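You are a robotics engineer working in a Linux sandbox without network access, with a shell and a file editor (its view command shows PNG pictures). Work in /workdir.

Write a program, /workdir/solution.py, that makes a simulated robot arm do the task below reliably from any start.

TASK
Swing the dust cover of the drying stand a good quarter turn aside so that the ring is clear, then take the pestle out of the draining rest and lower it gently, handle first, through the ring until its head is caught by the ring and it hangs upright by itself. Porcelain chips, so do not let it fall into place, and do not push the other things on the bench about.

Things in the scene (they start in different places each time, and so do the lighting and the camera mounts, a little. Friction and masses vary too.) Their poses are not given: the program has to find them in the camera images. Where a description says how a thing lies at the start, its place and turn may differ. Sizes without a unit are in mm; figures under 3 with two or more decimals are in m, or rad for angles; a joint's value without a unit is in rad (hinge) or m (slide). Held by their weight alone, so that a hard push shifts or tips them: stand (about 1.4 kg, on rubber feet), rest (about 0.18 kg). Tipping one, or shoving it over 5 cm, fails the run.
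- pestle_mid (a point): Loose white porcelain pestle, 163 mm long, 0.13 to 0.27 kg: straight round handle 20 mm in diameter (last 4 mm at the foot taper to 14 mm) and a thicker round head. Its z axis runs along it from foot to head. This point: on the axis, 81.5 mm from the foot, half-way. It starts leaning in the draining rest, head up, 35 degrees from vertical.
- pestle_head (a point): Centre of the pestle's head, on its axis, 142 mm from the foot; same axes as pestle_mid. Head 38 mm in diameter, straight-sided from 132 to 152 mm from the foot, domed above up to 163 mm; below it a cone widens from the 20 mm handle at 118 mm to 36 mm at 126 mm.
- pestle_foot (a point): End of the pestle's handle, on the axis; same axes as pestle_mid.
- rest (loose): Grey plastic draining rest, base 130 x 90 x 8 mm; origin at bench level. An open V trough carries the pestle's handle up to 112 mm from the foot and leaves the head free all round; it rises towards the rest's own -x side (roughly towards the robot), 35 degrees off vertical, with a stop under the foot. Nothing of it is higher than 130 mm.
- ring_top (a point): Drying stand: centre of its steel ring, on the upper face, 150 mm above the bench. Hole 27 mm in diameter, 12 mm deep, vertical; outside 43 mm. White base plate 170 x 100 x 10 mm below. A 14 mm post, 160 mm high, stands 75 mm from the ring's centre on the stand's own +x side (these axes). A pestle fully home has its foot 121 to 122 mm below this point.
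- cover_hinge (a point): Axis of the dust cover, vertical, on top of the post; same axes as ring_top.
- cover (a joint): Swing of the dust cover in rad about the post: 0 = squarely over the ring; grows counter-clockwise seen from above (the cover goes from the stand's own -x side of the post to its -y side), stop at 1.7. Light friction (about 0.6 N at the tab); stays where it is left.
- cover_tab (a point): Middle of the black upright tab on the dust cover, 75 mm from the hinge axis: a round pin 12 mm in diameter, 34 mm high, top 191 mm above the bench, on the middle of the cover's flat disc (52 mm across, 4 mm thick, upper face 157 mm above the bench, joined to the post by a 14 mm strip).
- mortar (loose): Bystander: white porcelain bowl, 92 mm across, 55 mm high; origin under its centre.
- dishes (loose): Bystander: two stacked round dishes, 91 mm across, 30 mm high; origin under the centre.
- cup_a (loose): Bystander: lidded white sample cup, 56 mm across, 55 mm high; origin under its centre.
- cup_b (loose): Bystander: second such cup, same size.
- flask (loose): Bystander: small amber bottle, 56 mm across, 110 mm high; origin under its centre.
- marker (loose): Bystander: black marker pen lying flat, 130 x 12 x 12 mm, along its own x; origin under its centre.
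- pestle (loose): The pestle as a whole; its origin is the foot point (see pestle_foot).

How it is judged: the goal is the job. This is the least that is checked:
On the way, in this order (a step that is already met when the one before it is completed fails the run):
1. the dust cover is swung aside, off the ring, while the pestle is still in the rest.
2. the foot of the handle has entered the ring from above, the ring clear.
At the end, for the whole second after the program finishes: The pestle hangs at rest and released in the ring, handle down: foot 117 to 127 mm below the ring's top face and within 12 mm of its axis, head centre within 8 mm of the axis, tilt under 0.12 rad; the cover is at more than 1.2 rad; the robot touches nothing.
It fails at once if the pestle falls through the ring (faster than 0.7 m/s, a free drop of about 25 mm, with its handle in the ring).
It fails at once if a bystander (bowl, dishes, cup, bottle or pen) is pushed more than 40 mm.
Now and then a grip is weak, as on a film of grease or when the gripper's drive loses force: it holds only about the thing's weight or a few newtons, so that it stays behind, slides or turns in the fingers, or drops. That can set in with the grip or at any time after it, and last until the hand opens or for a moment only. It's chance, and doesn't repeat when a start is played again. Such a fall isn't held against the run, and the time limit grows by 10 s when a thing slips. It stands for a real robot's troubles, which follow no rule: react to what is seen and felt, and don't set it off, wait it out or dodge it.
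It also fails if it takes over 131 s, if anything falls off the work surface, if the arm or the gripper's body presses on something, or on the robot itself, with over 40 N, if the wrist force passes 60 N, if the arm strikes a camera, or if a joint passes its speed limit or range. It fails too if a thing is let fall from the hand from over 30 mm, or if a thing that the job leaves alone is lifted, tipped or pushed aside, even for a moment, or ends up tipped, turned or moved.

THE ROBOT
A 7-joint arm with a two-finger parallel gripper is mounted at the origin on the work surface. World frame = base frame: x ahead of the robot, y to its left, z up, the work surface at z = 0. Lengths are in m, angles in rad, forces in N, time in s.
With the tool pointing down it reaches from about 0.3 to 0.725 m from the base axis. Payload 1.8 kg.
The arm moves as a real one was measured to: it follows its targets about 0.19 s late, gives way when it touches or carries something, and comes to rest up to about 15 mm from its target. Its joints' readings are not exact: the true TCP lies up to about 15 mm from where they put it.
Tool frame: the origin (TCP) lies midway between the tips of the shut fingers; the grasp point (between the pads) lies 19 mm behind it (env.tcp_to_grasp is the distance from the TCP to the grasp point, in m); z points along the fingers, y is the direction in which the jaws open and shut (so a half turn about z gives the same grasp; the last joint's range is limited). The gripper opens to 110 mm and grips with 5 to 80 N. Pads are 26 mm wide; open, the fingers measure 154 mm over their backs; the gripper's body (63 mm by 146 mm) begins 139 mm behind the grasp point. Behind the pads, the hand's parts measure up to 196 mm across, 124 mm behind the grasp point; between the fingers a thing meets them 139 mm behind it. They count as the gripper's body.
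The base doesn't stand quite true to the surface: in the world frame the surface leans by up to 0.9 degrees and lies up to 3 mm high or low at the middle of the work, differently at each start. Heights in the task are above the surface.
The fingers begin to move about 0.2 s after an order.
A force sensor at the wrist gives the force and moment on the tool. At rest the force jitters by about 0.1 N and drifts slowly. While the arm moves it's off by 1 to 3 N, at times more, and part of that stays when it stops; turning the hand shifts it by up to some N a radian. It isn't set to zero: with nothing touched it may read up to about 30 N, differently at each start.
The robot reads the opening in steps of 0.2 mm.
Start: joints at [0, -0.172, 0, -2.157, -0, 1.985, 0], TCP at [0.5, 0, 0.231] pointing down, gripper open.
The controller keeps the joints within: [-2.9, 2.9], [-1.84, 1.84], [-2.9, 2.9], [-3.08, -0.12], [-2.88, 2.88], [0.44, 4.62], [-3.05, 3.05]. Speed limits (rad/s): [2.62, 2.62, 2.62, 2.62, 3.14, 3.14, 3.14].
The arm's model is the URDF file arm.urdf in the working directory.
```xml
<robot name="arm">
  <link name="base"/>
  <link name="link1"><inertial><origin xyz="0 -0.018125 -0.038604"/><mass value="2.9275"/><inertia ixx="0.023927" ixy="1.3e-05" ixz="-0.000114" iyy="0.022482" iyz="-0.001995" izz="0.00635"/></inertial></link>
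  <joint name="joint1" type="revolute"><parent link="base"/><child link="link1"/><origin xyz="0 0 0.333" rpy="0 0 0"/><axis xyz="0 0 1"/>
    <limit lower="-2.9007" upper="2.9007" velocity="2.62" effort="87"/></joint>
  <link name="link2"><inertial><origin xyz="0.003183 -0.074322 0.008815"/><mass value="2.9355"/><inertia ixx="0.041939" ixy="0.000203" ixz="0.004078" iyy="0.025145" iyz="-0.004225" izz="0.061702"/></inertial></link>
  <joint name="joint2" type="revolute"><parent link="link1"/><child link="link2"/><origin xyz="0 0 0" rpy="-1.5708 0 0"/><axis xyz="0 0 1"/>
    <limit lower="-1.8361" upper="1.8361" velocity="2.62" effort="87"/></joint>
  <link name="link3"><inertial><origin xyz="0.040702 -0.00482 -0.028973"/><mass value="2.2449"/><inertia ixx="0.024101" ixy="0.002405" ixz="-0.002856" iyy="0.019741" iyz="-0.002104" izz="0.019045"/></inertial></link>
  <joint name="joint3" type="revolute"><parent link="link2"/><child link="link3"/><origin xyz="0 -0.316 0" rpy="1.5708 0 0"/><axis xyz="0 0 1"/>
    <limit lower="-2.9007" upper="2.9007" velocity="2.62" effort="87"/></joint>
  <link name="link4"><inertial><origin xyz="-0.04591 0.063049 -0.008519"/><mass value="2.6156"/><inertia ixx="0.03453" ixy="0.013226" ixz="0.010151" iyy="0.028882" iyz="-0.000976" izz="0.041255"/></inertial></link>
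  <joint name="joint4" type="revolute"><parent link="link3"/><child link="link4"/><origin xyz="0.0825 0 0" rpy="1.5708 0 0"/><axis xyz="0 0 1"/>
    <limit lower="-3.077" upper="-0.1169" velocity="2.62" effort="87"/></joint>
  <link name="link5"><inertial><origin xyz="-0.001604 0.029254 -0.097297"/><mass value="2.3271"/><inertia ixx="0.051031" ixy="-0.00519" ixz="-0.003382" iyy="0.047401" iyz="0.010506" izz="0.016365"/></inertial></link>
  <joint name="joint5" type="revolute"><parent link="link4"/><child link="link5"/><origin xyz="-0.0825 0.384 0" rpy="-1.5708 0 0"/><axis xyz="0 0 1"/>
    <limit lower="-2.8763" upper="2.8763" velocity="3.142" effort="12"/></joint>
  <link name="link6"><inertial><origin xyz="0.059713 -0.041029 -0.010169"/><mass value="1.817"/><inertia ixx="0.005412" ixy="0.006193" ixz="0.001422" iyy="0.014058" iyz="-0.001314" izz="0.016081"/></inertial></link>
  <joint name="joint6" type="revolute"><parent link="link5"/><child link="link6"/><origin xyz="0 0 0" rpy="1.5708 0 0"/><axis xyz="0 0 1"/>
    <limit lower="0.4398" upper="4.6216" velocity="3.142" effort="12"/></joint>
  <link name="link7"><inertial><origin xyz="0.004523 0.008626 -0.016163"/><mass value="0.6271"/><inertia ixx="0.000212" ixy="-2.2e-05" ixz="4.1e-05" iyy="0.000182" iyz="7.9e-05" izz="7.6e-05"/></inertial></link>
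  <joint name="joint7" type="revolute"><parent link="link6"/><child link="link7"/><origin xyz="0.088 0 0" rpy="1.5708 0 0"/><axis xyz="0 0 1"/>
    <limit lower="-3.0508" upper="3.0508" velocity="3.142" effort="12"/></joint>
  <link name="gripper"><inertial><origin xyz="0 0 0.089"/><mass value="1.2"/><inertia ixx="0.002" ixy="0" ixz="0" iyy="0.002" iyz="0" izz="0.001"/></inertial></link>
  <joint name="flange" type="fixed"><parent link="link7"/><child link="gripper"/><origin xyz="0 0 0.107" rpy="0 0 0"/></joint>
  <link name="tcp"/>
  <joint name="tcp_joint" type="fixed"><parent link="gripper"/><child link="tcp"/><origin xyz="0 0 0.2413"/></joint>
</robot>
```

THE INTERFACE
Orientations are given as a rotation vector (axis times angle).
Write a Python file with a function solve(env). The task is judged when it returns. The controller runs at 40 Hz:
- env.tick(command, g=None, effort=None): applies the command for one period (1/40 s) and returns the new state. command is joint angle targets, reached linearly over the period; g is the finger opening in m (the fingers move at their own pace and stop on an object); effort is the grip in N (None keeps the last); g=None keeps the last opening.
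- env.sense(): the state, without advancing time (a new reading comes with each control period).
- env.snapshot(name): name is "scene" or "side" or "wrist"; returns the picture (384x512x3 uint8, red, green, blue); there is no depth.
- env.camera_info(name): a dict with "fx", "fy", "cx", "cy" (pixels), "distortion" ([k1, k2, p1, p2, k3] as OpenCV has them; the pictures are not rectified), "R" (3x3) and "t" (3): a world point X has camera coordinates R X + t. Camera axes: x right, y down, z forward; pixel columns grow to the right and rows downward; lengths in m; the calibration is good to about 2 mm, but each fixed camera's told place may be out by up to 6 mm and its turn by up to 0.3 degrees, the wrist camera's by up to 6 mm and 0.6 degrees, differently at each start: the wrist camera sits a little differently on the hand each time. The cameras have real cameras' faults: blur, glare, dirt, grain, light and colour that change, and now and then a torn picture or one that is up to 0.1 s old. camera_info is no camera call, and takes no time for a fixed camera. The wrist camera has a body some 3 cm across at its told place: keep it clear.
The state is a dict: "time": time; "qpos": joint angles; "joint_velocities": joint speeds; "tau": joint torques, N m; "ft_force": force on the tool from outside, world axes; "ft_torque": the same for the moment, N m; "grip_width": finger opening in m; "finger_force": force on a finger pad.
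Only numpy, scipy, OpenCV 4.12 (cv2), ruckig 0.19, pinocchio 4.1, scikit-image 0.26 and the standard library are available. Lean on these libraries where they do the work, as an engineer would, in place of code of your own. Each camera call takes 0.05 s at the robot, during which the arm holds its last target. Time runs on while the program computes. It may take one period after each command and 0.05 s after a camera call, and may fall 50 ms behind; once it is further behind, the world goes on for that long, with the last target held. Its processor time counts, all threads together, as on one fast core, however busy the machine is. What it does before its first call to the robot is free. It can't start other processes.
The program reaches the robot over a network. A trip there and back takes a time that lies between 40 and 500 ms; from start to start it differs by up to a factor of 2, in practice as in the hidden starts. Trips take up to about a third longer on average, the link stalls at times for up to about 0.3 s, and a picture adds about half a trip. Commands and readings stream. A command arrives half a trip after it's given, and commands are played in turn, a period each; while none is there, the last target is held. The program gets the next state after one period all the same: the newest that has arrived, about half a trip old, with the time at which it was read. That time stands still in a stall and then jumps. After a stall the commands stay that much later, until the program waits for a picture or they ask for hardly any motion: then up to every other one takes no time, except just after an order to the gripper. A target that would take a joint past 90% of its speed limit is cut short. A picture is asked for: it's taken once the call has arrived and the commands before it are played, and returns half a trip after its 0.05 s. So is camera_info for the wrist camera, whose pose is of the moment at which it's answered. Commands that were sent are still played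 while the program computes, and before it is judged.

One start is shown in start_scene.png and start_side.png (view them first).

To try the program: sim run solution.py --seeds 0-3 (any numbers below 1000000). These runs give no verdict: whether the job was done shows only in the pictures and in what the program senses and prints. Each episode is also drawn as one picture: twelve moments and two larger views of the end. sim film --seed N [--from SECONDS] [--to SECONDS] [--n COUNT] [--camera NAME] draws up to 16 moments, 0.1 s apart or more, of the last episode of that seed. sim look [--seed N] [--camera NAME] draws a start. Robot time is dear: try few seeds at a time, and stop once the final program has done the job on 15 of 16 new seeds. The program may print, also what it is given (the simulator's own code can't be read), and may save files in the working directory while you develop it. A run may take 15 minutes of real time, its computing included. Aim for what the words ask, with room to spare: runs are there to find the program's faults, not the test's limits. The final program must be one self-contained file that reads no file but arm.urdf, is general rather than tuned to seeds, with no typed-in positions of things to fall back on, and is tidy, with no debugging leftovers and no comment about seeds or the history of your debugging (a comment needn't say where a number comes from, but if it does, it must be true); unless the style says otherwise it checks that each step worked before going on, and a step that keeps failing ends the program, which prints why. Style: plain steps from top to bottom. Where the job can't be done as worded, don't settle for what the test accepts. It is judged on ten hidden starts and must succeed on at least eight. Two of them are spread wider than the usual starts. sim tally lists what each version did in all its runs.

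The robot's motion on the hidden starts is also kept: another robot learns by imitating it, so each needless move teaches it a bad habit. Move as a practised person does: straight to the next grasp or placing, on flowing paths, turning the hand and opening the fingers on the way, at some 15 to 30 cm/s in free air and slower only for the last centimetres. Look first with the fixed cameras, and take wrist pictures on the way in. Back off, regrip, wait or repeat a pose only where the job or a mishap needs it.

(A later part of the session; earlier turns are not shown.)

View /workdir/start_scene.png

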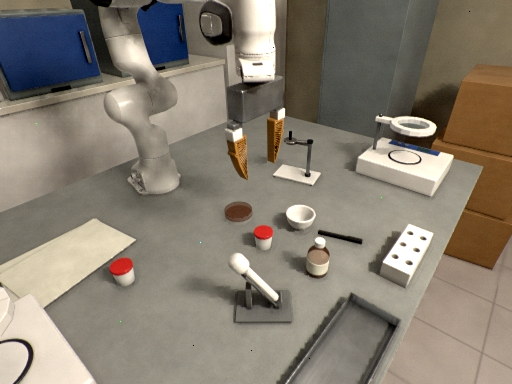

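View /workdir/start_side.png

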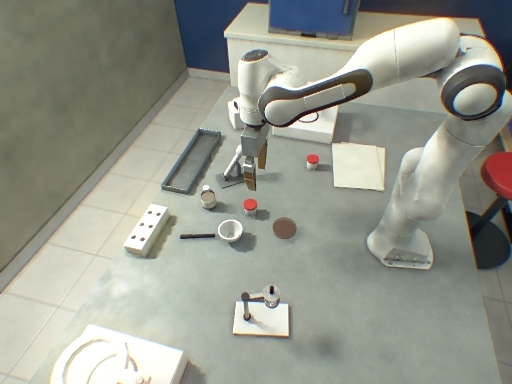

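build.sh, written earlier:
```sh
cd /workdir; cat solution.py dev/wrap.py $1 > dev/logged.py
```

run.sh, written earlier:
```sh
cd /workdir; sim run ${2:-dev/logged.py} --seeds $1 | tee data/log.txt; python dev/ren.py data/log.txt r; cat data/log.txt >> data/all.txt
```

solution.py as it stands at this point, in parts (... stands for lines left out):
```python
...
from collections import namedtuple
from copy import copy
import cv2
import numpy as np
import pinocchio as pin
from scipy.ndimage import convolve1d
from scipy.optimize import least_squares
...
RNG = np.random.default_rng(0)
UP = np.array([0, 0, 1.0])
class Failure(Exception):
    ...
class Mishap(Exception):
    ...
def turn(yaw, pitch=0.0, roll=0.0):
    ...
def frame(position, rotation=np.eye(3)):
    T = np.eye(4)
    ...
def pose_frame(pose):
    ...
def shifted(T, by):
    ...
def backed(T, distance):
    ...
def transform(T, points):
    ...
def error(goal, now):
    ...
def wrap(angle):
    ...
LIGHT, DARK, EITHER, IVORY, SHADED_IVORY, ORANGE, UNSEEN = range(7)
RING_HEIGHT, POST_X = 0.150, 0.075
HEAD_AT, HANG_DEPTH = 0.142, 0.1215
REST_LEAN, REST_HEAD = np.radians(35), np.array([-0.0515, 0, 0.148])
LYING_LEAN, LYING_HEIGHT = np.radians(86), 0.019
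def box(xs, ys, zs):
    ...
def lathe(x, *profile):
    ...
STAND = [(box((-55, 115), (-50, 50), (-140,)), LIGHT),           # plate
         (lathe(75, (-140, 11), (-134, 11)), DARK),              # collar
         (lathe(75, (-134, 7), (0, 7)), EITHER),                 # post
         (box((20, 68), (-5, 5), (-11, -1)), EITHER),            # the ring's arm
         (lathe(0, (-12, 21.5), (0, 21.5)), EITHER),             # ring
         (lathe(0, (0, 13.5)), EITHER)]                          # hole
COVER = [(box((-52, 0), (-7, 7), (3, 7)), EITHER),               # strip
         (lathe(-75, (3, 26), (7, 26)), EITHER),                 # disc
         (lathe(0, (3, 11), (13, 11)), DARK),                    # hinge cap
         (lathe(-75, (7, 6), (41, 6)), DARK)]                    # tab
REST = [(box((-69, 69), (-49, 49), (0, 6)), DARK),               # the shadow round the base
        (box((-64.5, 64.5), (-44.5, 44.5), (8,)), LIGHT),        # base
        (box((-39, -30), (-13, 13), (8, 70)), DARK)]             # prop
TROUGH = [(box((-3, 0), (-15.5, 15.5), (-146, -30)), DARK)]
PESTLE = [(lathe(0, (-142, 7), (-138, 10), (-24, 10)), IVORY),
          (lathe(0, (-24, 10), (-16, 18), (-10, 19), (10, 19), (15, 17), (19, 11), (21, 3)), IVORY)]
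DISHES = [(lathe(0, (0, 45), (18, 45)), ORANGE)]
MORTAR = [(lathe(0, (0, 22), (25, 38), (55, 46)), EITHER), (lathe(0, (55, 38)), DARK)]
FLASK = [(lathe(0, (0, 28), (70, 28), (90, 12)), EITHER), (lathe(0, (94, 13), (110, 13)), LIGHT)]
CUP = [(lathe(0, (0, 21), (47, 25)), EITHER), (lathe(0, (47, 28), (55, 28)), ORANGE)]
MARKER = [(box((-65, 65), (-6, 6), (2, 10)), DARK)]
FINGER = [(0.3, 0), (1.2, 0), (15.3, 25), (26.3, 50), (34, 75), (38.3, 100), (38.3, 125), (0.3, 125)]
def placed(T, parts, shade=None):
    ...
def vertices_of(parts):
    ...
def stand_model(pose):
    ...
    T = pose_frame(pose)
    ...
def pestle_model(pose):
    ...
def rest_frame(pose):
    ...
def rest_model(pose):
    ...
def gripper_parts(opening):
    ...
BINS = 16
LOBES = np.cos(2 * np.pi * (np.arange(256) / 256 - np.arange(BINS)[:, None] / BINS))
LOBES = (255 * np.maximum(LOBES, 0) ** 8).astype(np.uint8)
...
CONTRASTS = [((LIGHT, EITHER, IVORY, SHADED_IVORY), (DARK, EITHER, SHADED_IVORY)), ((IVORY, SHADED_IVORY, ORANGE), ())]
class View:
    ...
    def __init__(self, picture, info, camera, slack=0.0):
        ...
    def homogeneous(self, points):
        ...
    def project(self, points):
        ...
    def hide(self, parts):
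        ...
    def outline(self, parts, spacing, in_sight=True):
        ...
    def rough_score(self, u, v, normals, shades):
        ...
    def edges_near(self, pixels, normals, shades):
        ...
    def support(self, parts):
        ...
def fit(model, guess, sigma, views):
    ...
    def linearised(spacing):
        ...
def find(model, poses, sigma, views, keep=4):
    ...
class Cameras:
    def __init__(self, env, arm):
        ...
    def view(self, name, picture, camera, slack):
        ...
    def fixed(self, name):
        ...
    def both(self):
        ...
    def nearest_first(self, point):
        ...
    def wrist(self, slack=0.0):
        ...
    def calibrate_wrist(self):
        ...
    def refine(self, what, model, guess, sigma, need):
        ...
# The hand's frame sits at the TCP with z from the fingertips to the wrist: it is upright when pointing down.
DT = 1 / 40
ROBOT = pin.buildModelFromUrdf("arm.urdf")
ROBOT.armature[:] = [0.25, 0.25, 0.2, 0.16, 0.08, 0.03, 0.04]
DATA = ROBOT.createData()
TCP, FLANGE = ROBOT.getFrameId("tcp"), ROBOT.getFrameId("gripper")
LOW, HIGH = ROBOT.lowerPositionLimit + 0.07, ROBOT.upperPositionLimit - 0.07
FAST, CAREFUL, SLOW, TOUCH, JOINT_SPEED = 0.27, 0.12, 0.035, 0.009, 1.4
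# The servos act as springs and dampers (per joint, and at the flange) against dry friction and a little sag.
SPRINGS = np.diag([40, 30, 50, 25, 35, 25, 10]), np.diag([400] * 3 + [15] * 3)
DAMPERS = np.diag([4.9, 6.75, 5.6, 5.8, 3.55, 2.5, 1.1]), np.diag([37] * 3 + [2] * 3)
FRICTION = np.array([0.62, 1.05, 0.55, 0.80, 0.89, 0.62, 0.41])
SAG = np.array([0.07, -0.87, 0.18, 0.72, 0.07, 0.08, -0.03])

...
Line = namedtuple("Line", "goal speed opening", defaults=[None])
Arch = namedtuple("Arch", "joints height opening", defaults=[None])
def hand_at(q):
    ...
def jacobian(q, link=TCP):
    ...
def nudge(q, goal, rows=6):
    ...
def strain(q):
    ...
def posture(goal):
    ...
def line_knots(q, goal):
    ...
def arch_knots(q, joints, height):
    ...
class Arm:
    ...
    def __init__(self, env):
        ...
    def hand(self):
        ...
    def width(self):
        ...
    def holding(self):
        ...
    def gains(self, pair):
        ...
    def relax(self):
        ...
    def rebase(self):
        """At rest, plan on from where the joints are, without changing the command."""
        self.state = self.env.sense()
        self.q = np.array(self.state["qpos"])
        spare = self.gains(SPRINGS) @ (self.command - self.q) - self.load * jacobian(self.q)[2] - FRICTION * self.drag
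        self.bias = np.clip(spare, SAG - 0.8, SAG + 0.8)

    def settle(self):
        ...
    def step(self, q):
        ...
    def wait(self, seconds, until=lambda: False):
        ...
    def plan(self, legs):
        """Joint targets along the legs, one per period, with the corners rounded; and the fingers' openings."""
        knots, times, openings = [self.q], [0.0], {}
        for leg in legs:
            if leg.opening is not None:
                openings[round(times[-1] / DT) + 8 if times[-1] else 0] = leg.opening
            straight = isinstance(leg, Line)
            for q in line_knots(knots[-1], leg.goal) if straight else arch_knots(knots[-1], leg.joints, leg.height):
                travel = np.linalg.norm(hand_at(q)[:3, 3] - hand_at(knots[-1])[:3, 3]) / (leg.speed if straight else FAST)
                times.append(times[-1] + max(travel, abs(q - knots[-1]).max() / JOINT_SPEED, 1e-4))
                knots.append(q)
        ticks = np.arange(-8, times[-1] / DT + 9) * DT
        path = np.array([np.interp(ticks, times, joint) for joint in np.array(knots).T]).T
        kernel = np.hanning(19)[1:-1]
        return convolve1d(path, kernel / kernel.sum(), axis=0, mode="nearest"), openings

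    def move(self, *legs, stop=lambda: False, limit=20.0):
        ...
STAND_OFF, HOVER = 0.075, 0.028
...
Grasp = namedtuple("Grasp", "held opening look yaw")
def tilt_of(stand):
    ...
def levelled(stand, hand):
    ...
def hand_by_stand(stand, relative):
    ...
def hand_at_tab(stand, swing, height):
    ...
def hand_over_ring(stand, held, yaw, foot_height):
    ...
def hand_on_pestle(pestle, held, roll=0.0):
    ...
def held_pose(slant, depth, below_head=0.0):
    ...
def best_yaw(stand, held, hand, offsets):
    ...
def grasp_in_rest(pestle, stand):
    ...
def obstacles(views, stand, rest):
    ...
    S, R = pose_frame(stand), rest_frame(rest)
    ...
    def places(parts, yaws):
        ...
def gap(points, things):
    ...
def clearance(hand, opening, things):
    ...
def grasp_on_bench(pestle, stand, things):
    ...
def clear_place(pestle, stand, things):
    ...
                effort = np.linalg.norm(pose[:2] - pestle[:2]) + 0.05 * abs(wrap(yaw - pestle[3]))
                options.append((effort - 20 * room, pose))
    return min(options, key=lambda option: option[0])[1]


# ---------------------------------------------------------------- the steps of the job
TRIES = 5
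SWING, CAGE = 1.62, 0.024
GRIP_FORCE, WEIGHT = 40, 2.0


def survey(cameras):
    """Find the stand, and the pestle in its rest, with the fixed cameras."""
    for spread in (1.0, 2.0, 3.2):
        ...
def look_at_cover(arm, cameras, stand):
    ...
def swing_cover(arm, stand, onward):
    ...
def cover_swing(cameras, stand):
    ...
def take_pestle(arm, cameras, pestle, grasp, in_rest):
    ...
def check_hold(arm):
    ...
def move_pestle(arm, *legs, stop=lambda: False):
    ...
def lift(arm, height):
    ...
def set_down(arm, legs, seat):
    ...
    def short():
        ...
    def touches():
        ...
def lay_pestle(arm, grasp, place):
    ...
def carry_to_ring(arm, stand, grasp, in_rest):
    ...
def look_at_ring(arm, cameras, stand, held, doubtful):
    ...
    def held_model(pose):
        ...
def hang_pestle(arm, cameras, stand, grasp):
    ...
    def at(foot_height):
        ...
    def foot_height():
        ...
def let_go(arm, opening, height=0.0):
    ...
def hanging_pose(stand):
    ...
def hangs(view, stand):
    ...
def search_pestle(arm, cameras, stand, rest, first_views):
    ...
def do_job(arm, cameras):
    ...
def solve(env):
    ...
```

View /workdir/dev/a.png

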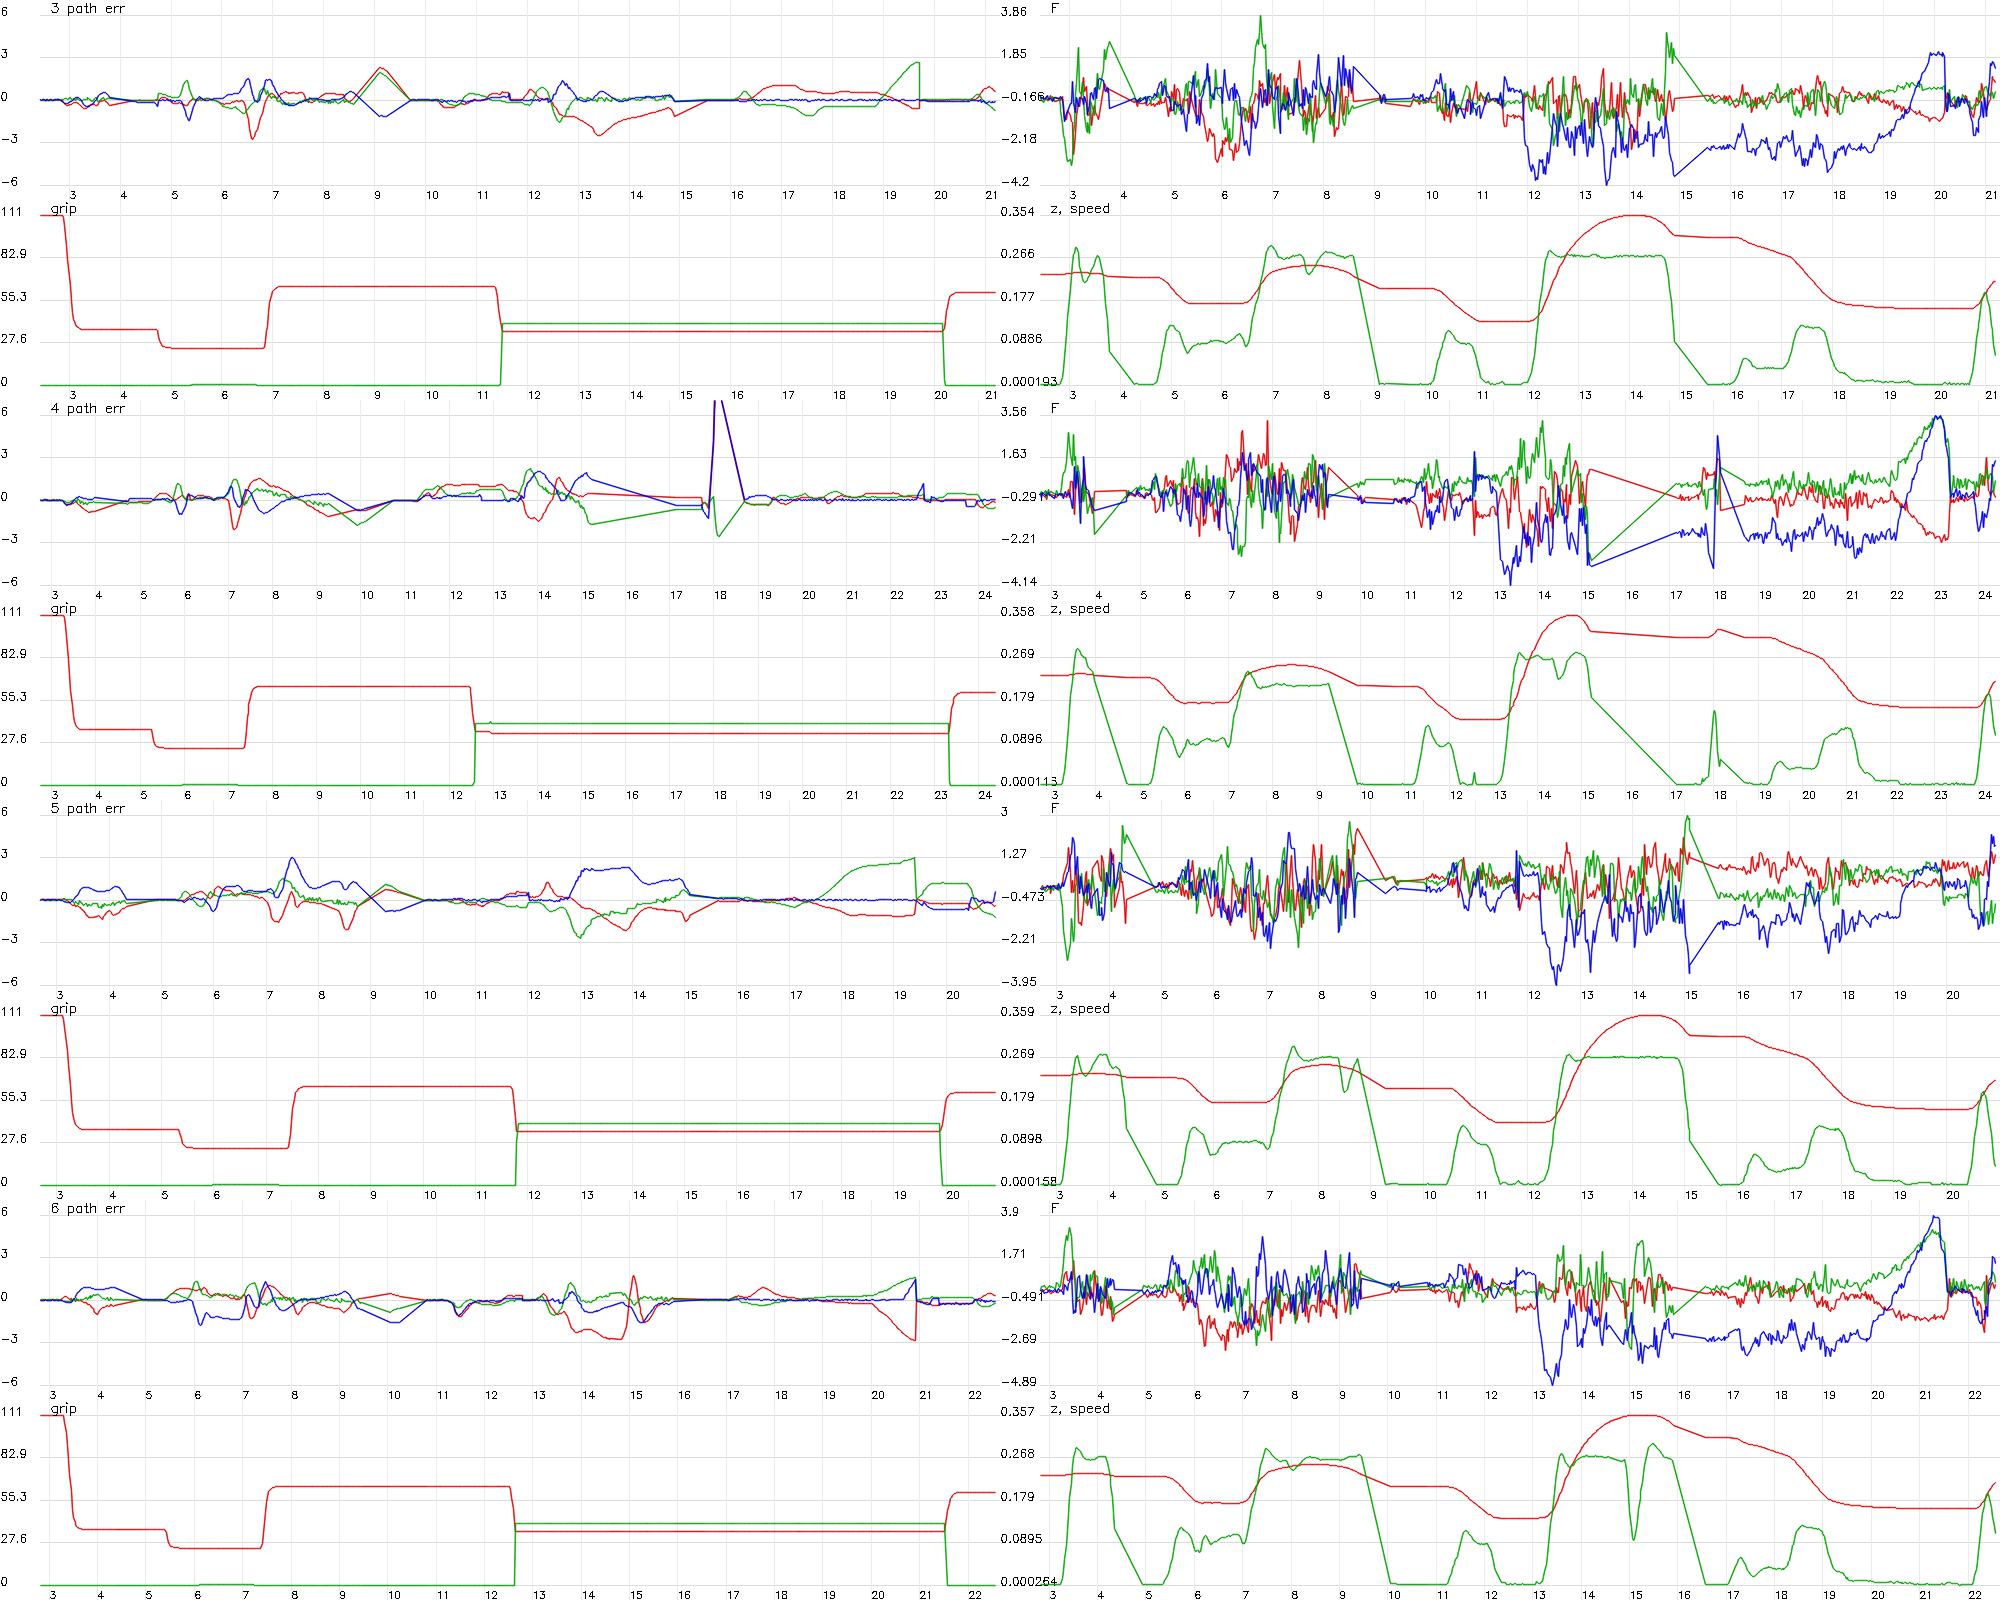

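```bash
cd /workdir; python - <<'E'
s=open('solution.py').read()
def R(a,b):
    global s
    assert s.count(a)>=1,a
    s=s.replace(a,b)
R('''        self.q = np.array(self.state["qpos"])
        spare''','''        self.q, self.force = np.array(self.state["qpos"]), np.array(self.state["ft_force"])
        spare''')
R("FAST, CAREFUL, SLOW, TOUCH, JOINT_SPEED = 0.27, 0.12, 0.035, 0.009, 1.4","FAST, CAREFUL, SLOW, TOUCH = 0.27, 0.12, 0.035, 0.009\nJOINT_SPEEDS = 0.55 * ROBOT.velocityLimit")
R('''                travel = np.linalg.norm(hand_at(q)[:3, 3] - hand_at(knots[-1])[:3, 3]) / (leg.speed if straight else FAST)
                times.append(times[-1] + max(travel, abs(q - knots[-1]).max() / JOINT_SPEED, 1e-4))
''','''                change = np.linalg.norm(hand_at(q) - hand_at(knots[-1]), axis=0)
                travel = max(change[3], 0.25 * change[2]) / (leg.speed if straight else FAST)
                times.append(times[-1] + max(travel, (abs(q - knots[-1]) / JOINT_SPEEDS).max(), 1e-4))
''')
R("SWING, CAGE = 1.62","SWING, CAGE = 1.64")
open('solution.py','w').write(s)
E
sh dev/build.sh; sh dev/run.sh 7-14 | grep -v drawn
```

```text
seed 7: ran (31.18 s, 1.16 s of it while the program computed)
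  peaks (forces smoothed over 0.04 s; joint_speed as a share of its limit): {'wrist_N': 4.65, 'joint_speed': 0.53}
  printed:
    With the pestle: the pestle slipped out of the fingers.
    The pestle is now at the rest.
      seat True entry [0.6 0.7] end [-1.4  0.  -8. ] F entry [0.7 0.7 1.4] Fmax [1.5 1.  3.9]
    The cover is aside and the pestle hangs in the ring.
      force dips [[12.858, 16.436, 0.035]]
    1799221764385459329
seed 8: ran (24.34 s, 0.97 s of it while the program computed)
  peaks (forces smoothed over 0.04 s; joint_speed as a share of its limit): {'wrist_N': 5.09, 'joint_speed': 0.56}
  printed:
      seat True entry [ 0.4 -0.9] end [-2.4  0.6 -3.6] F entry [1.2 0.8 1.3] Fmax [1.5 0.9 3.5]
    The cover is aside and the pestle hangs in the ring.
    1799221734313317861
seed 9: ran (27.06 s, 1.28 s of it while the program computed)
  peaks (forces smoothed over 0.04 s; joint_speed as a share of its limit): {'wrist_N': 5.02, 'joint_speed': 0.54}
  printed:
      seat True entry [-0.3 -0.3] end [-3.4  0.5 -2.9] F entry [1.2 0.8 1.3] Fmax [2.  1.  3.7]
    The cover is aside and the pestle hangs in the ring.
    1799221735850226869
seed 10: ran (26.54 s, 1.35 s of it while the program computed)
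  peaks (forces smoothed over 0.04 s; joint_speed as a share of its limit): {'wrist_N': 4.16, 'joint_speed': 0.51}
  printed:
      seat True entry [ 0.9 -0.5] end [-1.4  0.3 -3.6] F entry [1.  1.2 1.1] Fmax [1.5 2.1 3.3]
    The cover is aside and the pestle hangs in the ring.
      force dips [[14.567, 31.107, 0.034]]
    1799221748463059723
seed 11: ran (26.88 s, 1.34 s of it while the program computed)
  peaks (forces smoothed over 0.04 s; joint_speed as a share of its limit): {'wrist_N': 4.87, 'joint_speed': 0.53}
  printed:
      seat True entry [ 0.1 -0.2] end [-0.5  1.7 -4.2] F entry [0.8 0.8 1.6] Fmax [1.  1.1 4. ]
    The cover is aside and the pestle hangs in the ring.
      force dips [[14.492, 12.18, 0.035]]
    1799221813071062220
seed 12: ran (22.66 s, 1.27 s of it while the program computed)
  peaks (forces smoothed over 0.04 s; joint_speed as a share of its limit): {'wrist_N': 3.91, 'joint_speed': 0.52}
  printed:
      seat True entry [1.4 0.9] end [ 0.7  0.9 -3.8] F entry [0.9 0.6 1.6] Fmax [0.9 0.9 3.8]
    The cover is aside and the pestle hangs in the ring.
    1799221796382465467
seed 13: ran (24.94 s, 1.12 s of it while the program computed)
  peaks (forces smoothed over 0.04 s; joint_speed as a share of its limit): {'wrist_N': 3.98, 'joint_speed': 0.53}
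  printed:
      seat True entry [ 0.8 -0.1] end [-4.3  2.6 -2.6] F entry [0.9 0.8 1. ] Fmax [1.5 1.  3. ]
    The cover is aside and the pestle hangs in the ring.
    1799221816080439116
seed 14: ran (23.13 s, 1.37 s of it while the program computed)
  peaks (forces smoothed over 0.04 s; joint_speed as a share of its limit): {'wrist_N': 5.01, 'joint_speed': 0.53}
  printed:
      seat True entry [ 0.9 -0.3] end [-0.6 -1.  -5.5] F entry [0.6 0.9 1.5] Fmax [1.  0.9 3.5]
    The cover is aside and the pestle hangs in the ring.
    1799221831741570322
8 run
```

```bash
cd /workdir; ONLY=look_at_ring python dev/show.py 7 10 11 | grep -v calibrate; sim tally | tail -4
```

View /workdir/dev/a.png

View /workdir/dev/b.png

```text
seed 7
 t=1.3 <genexpr> stand_mo [ 0.512  0.338  0.152 -0.253 -0.001  0.003  0.163] d [ -2.9   2.7   2.3 -52.7  -0.9   2.9  13.4] share [0.63 0.59 0.23] 
 t=1.3 <genexpr> rest_mod [ 0.486 -0.205  0.147  0.574 -0.613  0.001] d [  0.6  -0.3  -1.4 -26.2  -2.5   1. ] share [0.42 0.21 0.16 0.14] 
 t=5.1 refine stand_mo [ 0.521  0.331  0.159 -0.242 -0.029  0.004  0.144] d [  8.5  -6.7   6.7  10.7 -28.    0.7 -19.6] share [0.67] 
 t=9.8 cover_swin stand_mo [ 0.519  0.332  0.159 -0.251 -0.001  0.003  1.613] d [ -0.1   0.5   0.7  -9.2  -0.8   3.4 -26.9] share [0.55] [0.46]
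 t=10.5 refine rest_mod [ 0.485 -0.22   0.139  0.585 -0.608 -0.02 ] d [ -6.7  -8.6 -13.6  11.    5.7 -21.1] share [0.41] 
 t=15.6 search_pes pestle_m [ 0.492 -0.213  0.151  0.565 -0.624 -0.006] d [  0.3  -1.7  -1.7  -9.  -10.7  -6.8] share [0.41 0.1 ] 
 t=17.2 refine rest_mod [ 0.486 -0.22   0.139  0.583 -0.608 -0.017] d [ -6.6  -7.  -12.5  18.5  15.6 -10.9] share [0.39] 
 t=23.0 look_at_ri held_mod [ 0.002  0.001  0.008  0.    -0.21   0.005] d [ 2.3  1.  -4.5  0.  -0.1  5.4] share [0.47] [0.58]
 t=23.0 look_at_ri stand_mo [ 0.523  0.326  0.159 -0.25  -0.032  0.003  1.598] d [  3.9  -4.8   0.4  -7.6  -2.6  -0.6 -14.8] share [0.63] 
 t=29.7 hangs <lambda> [ 0.518  0.327  0.173  0.     0.009 -0.019] d [  0.5  -0.1  -6.4   0.    9.  -19.2] share [0.63] 
seed 10
 t=1.6 <genexpr> stand_mo [ 0.54  -0.279  0.148 -0.319  0.001 -0.001  0.229] d [   5.     6.    -2.1 -119.     0.7   -0.9   79.5] share [0.54 0.15 0.12] 
 t=1.6 <genexpr> rest_mod [ 0.428  0.231  0.148  0.032 -0.612 -0.   ] d [ 2.6 -3.7 -0.4 32.5 -1.2 -0. ] share [0.36 0.12 0.1  0.1 ] 
 t=5.8 refine stand_mo [ 0.538 -0.301  0.149 -0.321  0.006 -0.022  0.23 ] d [ -1.8 -22.2   1.5  -2.    5.6 -20.7   0.3] share [0.67] 
 t=11.1 cover_swin stand_mo [ 0.539 -0.3    0.148 -0.322 -0.001  0.001  1.554] d [  0.2  -0.3  -1.1  -1.1  -0.5   0.8 -86. ] share [0.63] [0.38]
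 t=12.1 refine rest_mod [ 0.44   0.222  0.147  0.051 -0.615  0.003] d [13.3 11.9 -2.4 18.8 -2.7  3.1] share [0.49] 
 t=18.2 look_at_ri held_mod [-0.006  0.     0.009  0.    -0.147  0.001] d [-5.9  0.3 -3.3  0.  62.7  1.5] share [0.41] [0.33]
 t=18.2 look_at_ri stand_mo [ 0.538 -0.303  0.15  -0.326  0.003 -0.021  1.574] d [-0.7 -3.4  0.8 -5.  -3.3  0.7 20.2] share [0.65] 
 t=25.0 hangs <lambda> [ 0.539 -0.299  0.167 -0.     0.01  -0.007] d [-1.5  1.2 -4.  -0.  10.2 -7.4] share [0.48] 
seed 11
 t=1.7 <genexpr> stand_mo [ 0.553 -0.189  0.149 -0.422 -0.001 -0.002  0.078] d [ -1.8   5.7  -1.4 -22.4  -1.1  -2.4 -71.6] share [0.4  0.13 0.13] 
 t=1.7 <genexpr> rest_mod [ 0.417  0.355  0.146 -0.598 -0.613 -0.   ] d [ 2.5 -0.2 -1.8  2.3 -2.1 -0.2] share [0.33 0.27 0.22 0.09] 
 t=5.5 refine stand_mo [ 0.557 -0.2    0.149 -0.426 -0.019 -0.025  0.087] d [  3.8 -10.4   0.4  -3.9 -17.5 -22.9   9. ] share [0.66] 
 t=11.3 cover_swin stand_mo [ 0.556 -0.198  0.148 -0.422  0.    -0.004  1.596] d [ -0.3  -0.2  -0.6   4.6   0.4  -3.8 -44.2] share [0.63] [0.52]
 t=12.2 refine rest_mod [ 0.43   0.357  0.141 -0.572 -0.637  0.013] d [  8.8  10.2  -5.3  25.3 -23.6  13.3] share [0.42] 
 t=18.4 look_at_ri held_mod [-0.005 -0.     0.009 -0.    -0.209 -0.005] d [-5.1 -0.1 -3.  -0.   0.  -4.7] share [0.55] [0.53]
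 t=18.4 look_at_ri stand_mo [ 0.555 -0.204  0.15  -0.435 -0.022 -0.029  1.602] d [-1.1 -6.7  0.8 -8.6 -3.1 -3.2  6.1] share [0.62] 
 t=25.3 hangs <lambda> [ 0.555 -0.199  0.167 -0.     0.002  0.003] d [ 0.9 -0.8 -2.5 -0.   2.   2.8] share [0.47] 
version 5, dev/logged.py: 4 runs, on seeds 1-4; peak wrist force 22 N, highest fall 106 mm, largest shift of a thing to be left alone 8 mm
version 6, dev/logged.py: 4 runs, on seeds 3-6; peak wrist force 5 N, highest fall 0 mm, largest shift of a thing to be left alone 3 mm
version 7, dev/logged.py: 8 runs, on seeds 7-14; peak wrist force 5 N, highest fall 0 mm, largest shift of a thing to be left alone 5 mm
The program as it stands hasn't run.
```

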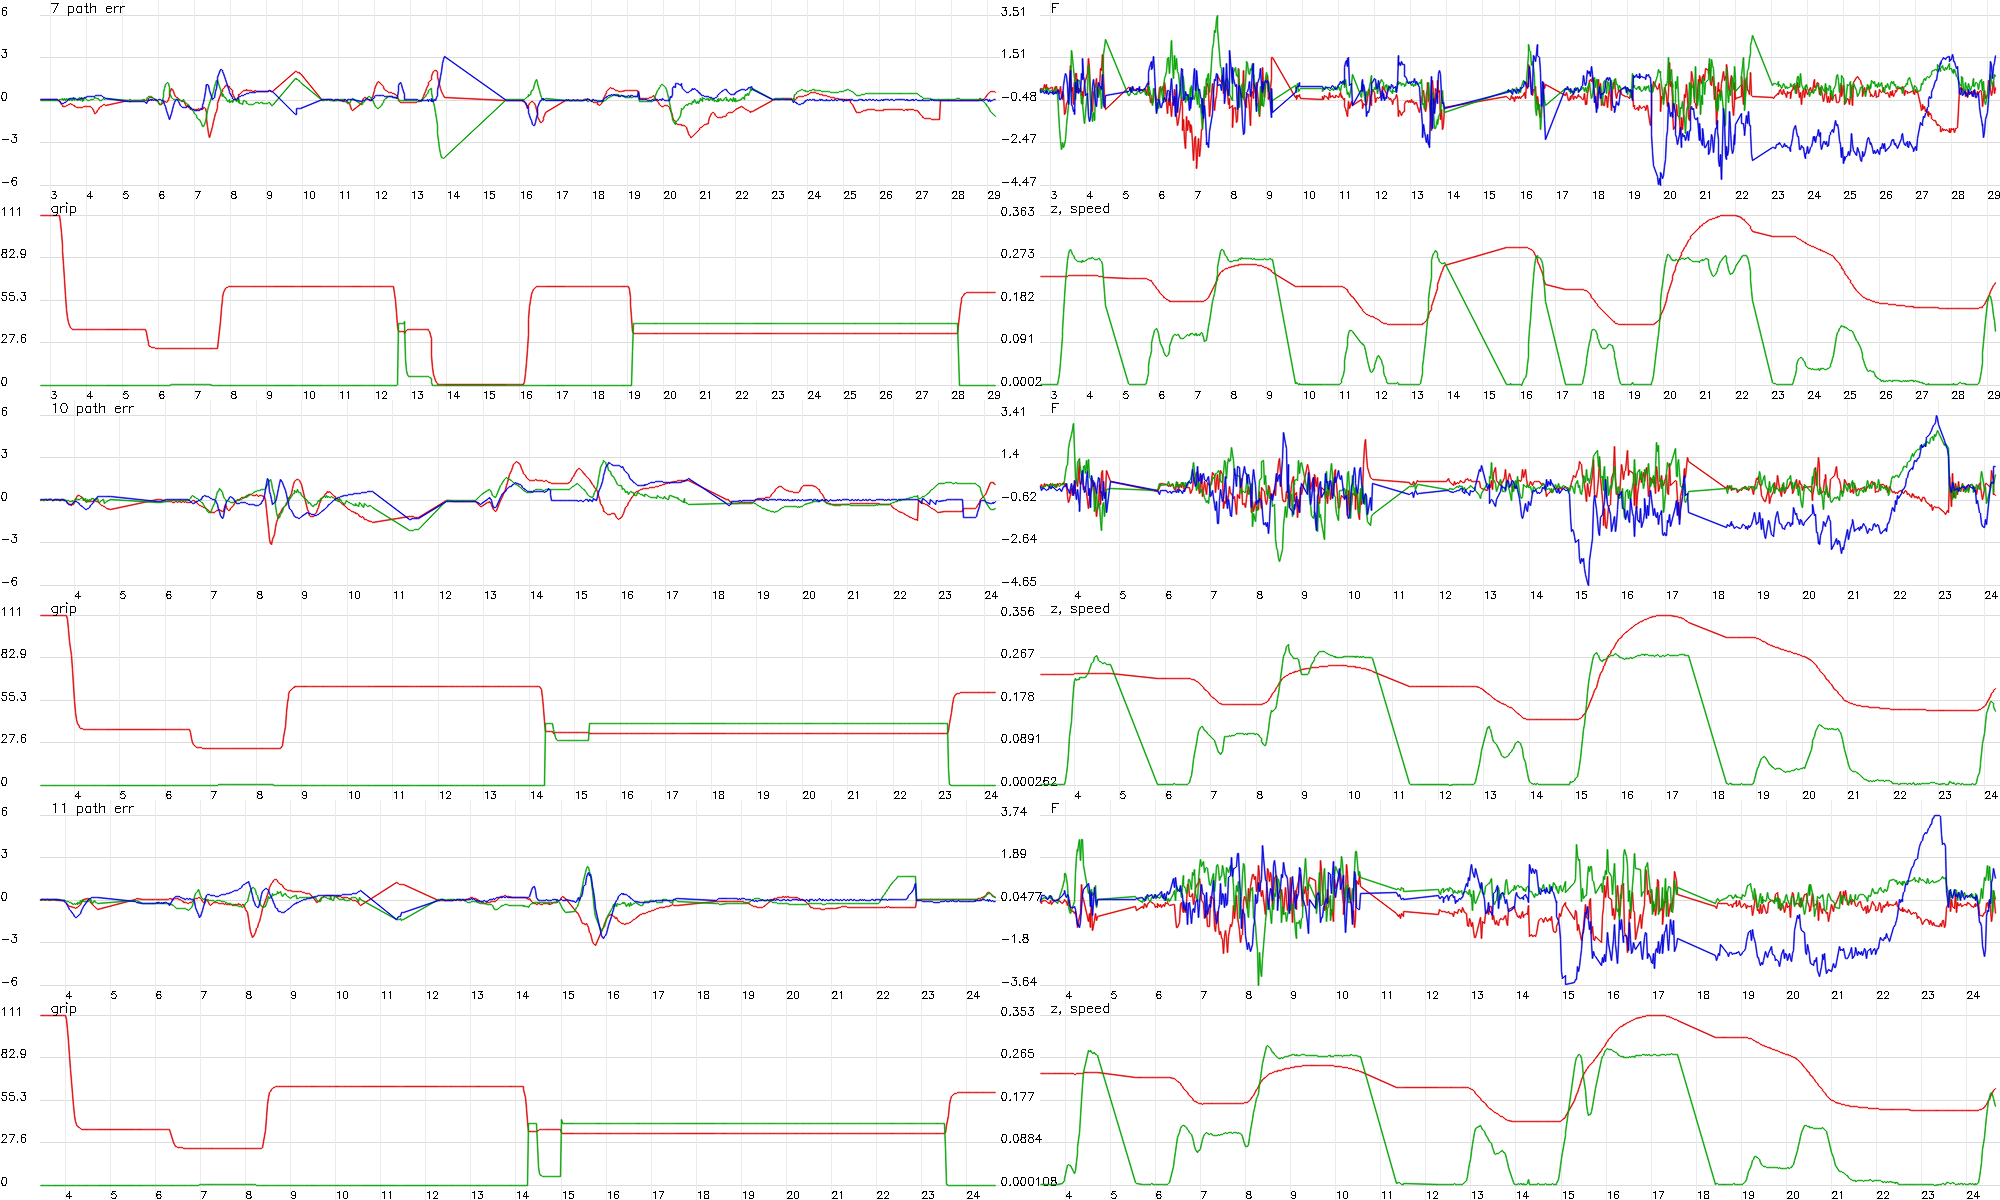

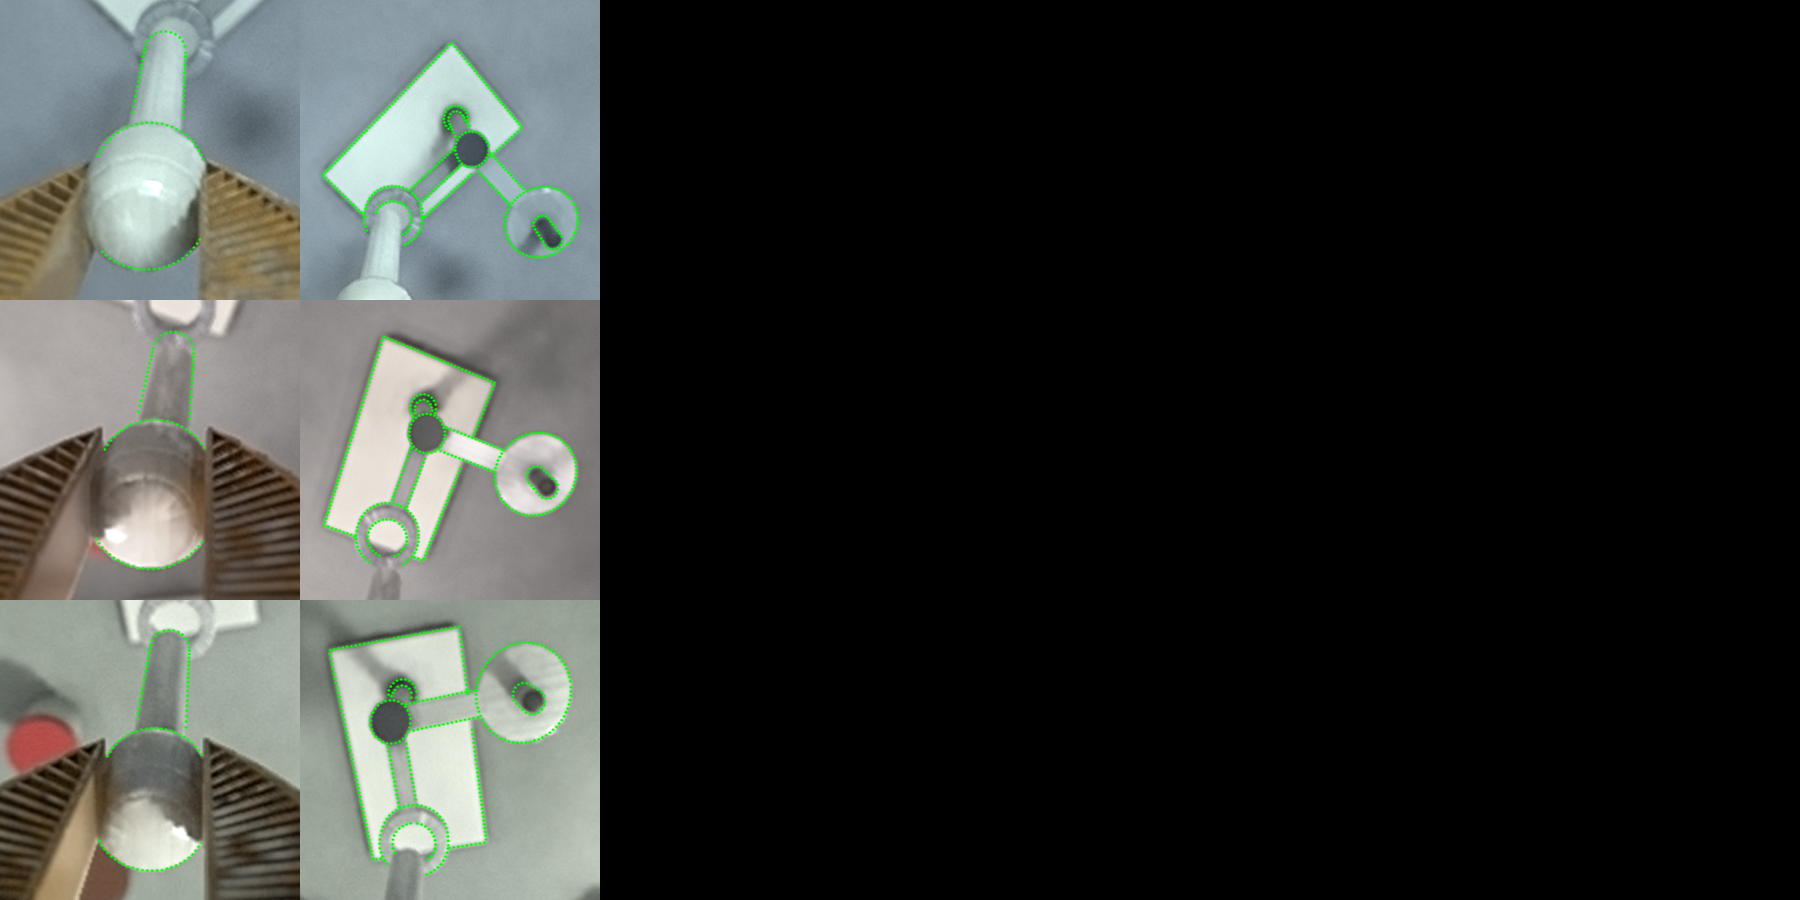

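```bash
cd /workdir; cat > dev/t11.py <<'E'
import os; os.environ['OPENBLAS_NUM_THREADS']='1'
import sys,pickle; sys.path.insert(0,'dev'); sys.path.insert(0,'.')
from solution import *
np.set_printoptions(precision=1,suppress=True,linewidth=200)
OBS={}
for s in range(3,15):
    D=pickle.load(open(f'data/r_s{s}.pkl','rb')); F=D['F']; I=D['I']
    best=lambda n:max([f for f in F if f['tick']==0 and f['name']==n],key=lambda f:f['r'][1])['r'][0]
    st0,re0=best('stand_model'),best('rest_model'); obs=[]
    def view(f):
        cam,bl,i,sl=f['cams'][0]; n,im,state,_=D['S'][i]; v=View(im,I[n],cam); v.blockers=bl; return v,state['qpos']
    last=None
    for f in F:
        if len(f['cams'])!=1 or f['tick']==0: continue
        v,q=view(f); wrist=D['S'][f['cams'][0][2]][0]=='wrist'
        if wrist and f['name']=='stand_model':
            p,sh=fit(stand_model,f['r'][0],[.005]*3+[.03]*3+[.05],[v]); last=p; obs.append((0,q,np.linalg.inv(hand_at(q))@pose_frame(p)))
        elif wrist and f['name']=='rest_model':
            p,sh=fit(rest_model,f['r'][0],[.008]*3+[.03]*3,[v]); obs.append((1,q,np.linalg.inv(hand_at(q))@pose_frame(p)))
        elif f['by'][0]=='hangs':
            v.blockers=v.blockers+placed(np.eye(4),f['parts'],UNSEEN)
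            p,sh=fit(stand_model,last,[.005]*3+[.02]*3+[.05],[v]); obs.append((0,q,np.linalg.inv(hand_at(q))@pose_frame(p)))
            print(s,'final-hover',(p-last)*1e3,'head in stand',(np.linalg.inv(pose_frame(p))@np.r_[f['r'][0][:3],1])[:3]*1e3,end=' ')
        elif 'cover_swing' in f['by'] and f['name']=='stand_model':
            n=D['S'][f['cams'][0][2]][0]; cam=np.linalg.inv(frame(I[n]['t'],I[n]['R'])); v.camera=cam; v.blockers=[]
            v0=View([x[1] for x in D['S'] if x[0]==n][0],I[n],cam); sg=[.005,.005,1e-6,.03,1e-6,1e-6,.05]
            moved=(fit(stand_model,np.r_[st0[:6],f['r'][0][6]],sg,[v])[0]-fit(stand_model,st0,sg,[v0])[0])[[0,1,3]]*1e3
    print('stand moved',moved)
    OBS[s]=(st0,re0,obs)
pickle.dump(OBS,open('data/obs.pkl','wb'))
N=len(OBS)
def res(x,show=False):
    r=[x[:7]/.03,x[7:10]/.002,x[10:13]/.004]; E=[]
    for k,(st0,re0,obs) in enumerate(OBS.values()):
        y=x[13+25*k:38+25*k]; dq=x[:7]+y[:7]; M=pose_frame(x[7:13]+y[19:25])
        P=[pose_frame(st0[:6]+y[7:13]),pose_frame(re0+y[13:19])]
        r+=[y[:7]/.006,y[7:13]/[.003,.003,.003,.008,.007,.007],y[13:19]/[.004,.004,.003,.02,.007,.007],y[19:25]/[.0005,.0005,.001,.003,.003,.003]]
        for o,q,T in obs:
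            e=error(hand_at(q+dq)@M@T,P[o]); E.append((o,e))
            r.append(e/([.0005,.0005,.001,.003,.003,.003] if o==0 else [.002,.002,.003,.012,.012,.012]))
    if show:
        for o in 0,1: e=np.array([b for a,b in E if a==o])*1e3; print(o,e.mean(0),e.std(0))
    return np.concatenate(r)
o=least_squares(res,np.zeros(13+25*N),max_nfev=6); x=o.x; res(x,1)
sd=np.sqrt(np.diag(np.linalg.inv(o.jac.T@o.jac)))
print('dq',x[:7]*1e3,'+-',sd[:7]*1e3,'\nmount',x[7:13]*1e3,'+-',sd[7:13]*1e3); print(x[13:].reshape(N,25)[:,:7]*1e3)
E
python dev/t11.py
```

```text
3 final-hover [-1.7  2.1 -0.   4.1 -1.8  0.7  1.8] head in stand [-2.4  0.8 16.4] stand moved [-0.  -0.3  0.5]
4 final-hover [ 0.9  2.9  1.1  7.8 -1.2  2.9  0.2] head in stand [-0.4  0.7 18.1] stand moved [-0.1 -0.1  3.9]
5 final-hover [-2.2  2.  -0.1  5.4 -1.  -1.9  2.1] head in stand [-1.3  1.  17. ] stand moved [-0.1 -0.3 -2.7]
6 final-hover [ 1.   3.2  1.   5.8 -0.8 -0.9  8.3] head in stand [-2.2 -0.1 16.6] stand moved [0.3 0.1 0.5]
7 final-hover [-0.8  1.6  0.6  6.4  1.2  0.1 -4.9] head in stand [-2.9 -1.8 13.5] stand moved [-0.1 -0.1 -3.7]
8 final-hover [ 0.5  3.   0.1  5.8 -1.9  3.2 -0.3] head in stand [-1.5  0.7 16.9] stand moved [-0.6  0.1  5. ]
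9 final-hover [-2.1  1.4 -0.5  4.7  0.9  1.8 -1.9] head in stand [-1.3  0.7 18.6] stand moved [-0.1 -0.4 -4. ]
10 final-hover [ 1.7  3.4  0.5  7.2 -1.8  0.8  4.8] head in stand [-1.8 -0.1 16.1] stand moved [ 0.1 -0.3  1. ]
11 final-hover [ 1.3  3.1  1.   6.1 -0.2  0.1 -2.1] head in stand [-1.7  0.3 16.8] stand moved [-0.4  0.3  2.2]
12 final-hover [-2.3  1.3 -0.5  5.6 -0.6  2.2  3.5] head in stand [-1.4  0.3 17.6] stand moved [-0.1 -0.  -5.8]
13 final-hover [ -3.5   2.   -2.3   8.9   4.6  -1.4 -17. ] head in stand [-1.2 -0.2 19.7] stand moved [-0.3 -0.1 -5.6]
14 final-hover [-2.   2.2 -0.9  7.5  3.   1.6 -0.3] head in stand [-1.9 -0.3 16.8] stand moved [ 0.1  0.  -3. ]
0 [ 0.   0.   0.   0.1  0.  -0.1] [0.3 0.4 0.7 1.3 1.7 1.1]
1 [ 0.7 -0.3 -1.9  2.1  1.1  1. ] [0.5 0.6 1.5 5.9 7.3 3. ]
dq [ 1.3  1.7  3.7 -2.4 26.5 -9.6 -4.5] +- [3.8 3.8 3.9 3.6 2.1 2.7 5. ] 
mount [ 0.5  0.2  2.6  0.1 -2.1 -2.4] +- [0.5 0.5 0.8 4.  1.9 1.7]
[[-0.9  0.7 -1.4 -0.8 -0.9 -0.8 -0.3]
 [ 0.8 -2.   2.  -2.6  2.3  0.2 -1.4]
 [ 0.2 -1.2  2.2 -0.8 -3.1  1.  -1.2]
 [-0.4 -1.5  0.7  0.8  1.   0.2  0.3]
 [ 0.   3.6 -1.2 -1.5 -0.7  3.   4.1]
 [-3.5  1.1 -1.5  3.6  0.7  2.2 -0.9]
 [ 2.1 -0.1  2.9  0.4  0.9 -0.1  1.2]
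 [ 5.9 -1.8  3.1 -0.  -4.3 -2.1  4. ]
 [-1.8  0.6 -2.1  1.3  1.2 -0.2 -2.3]
 [-0.2  1.5 -1.8 -1.8 -0.2  0.9  0.8]
 [-1.5 -1.7 -0.9  0.3  1.3 -2.5 -2. ]
 [-0.5  0.9 -1.9  1.1  3.2 -2.2 -2.3]]
```

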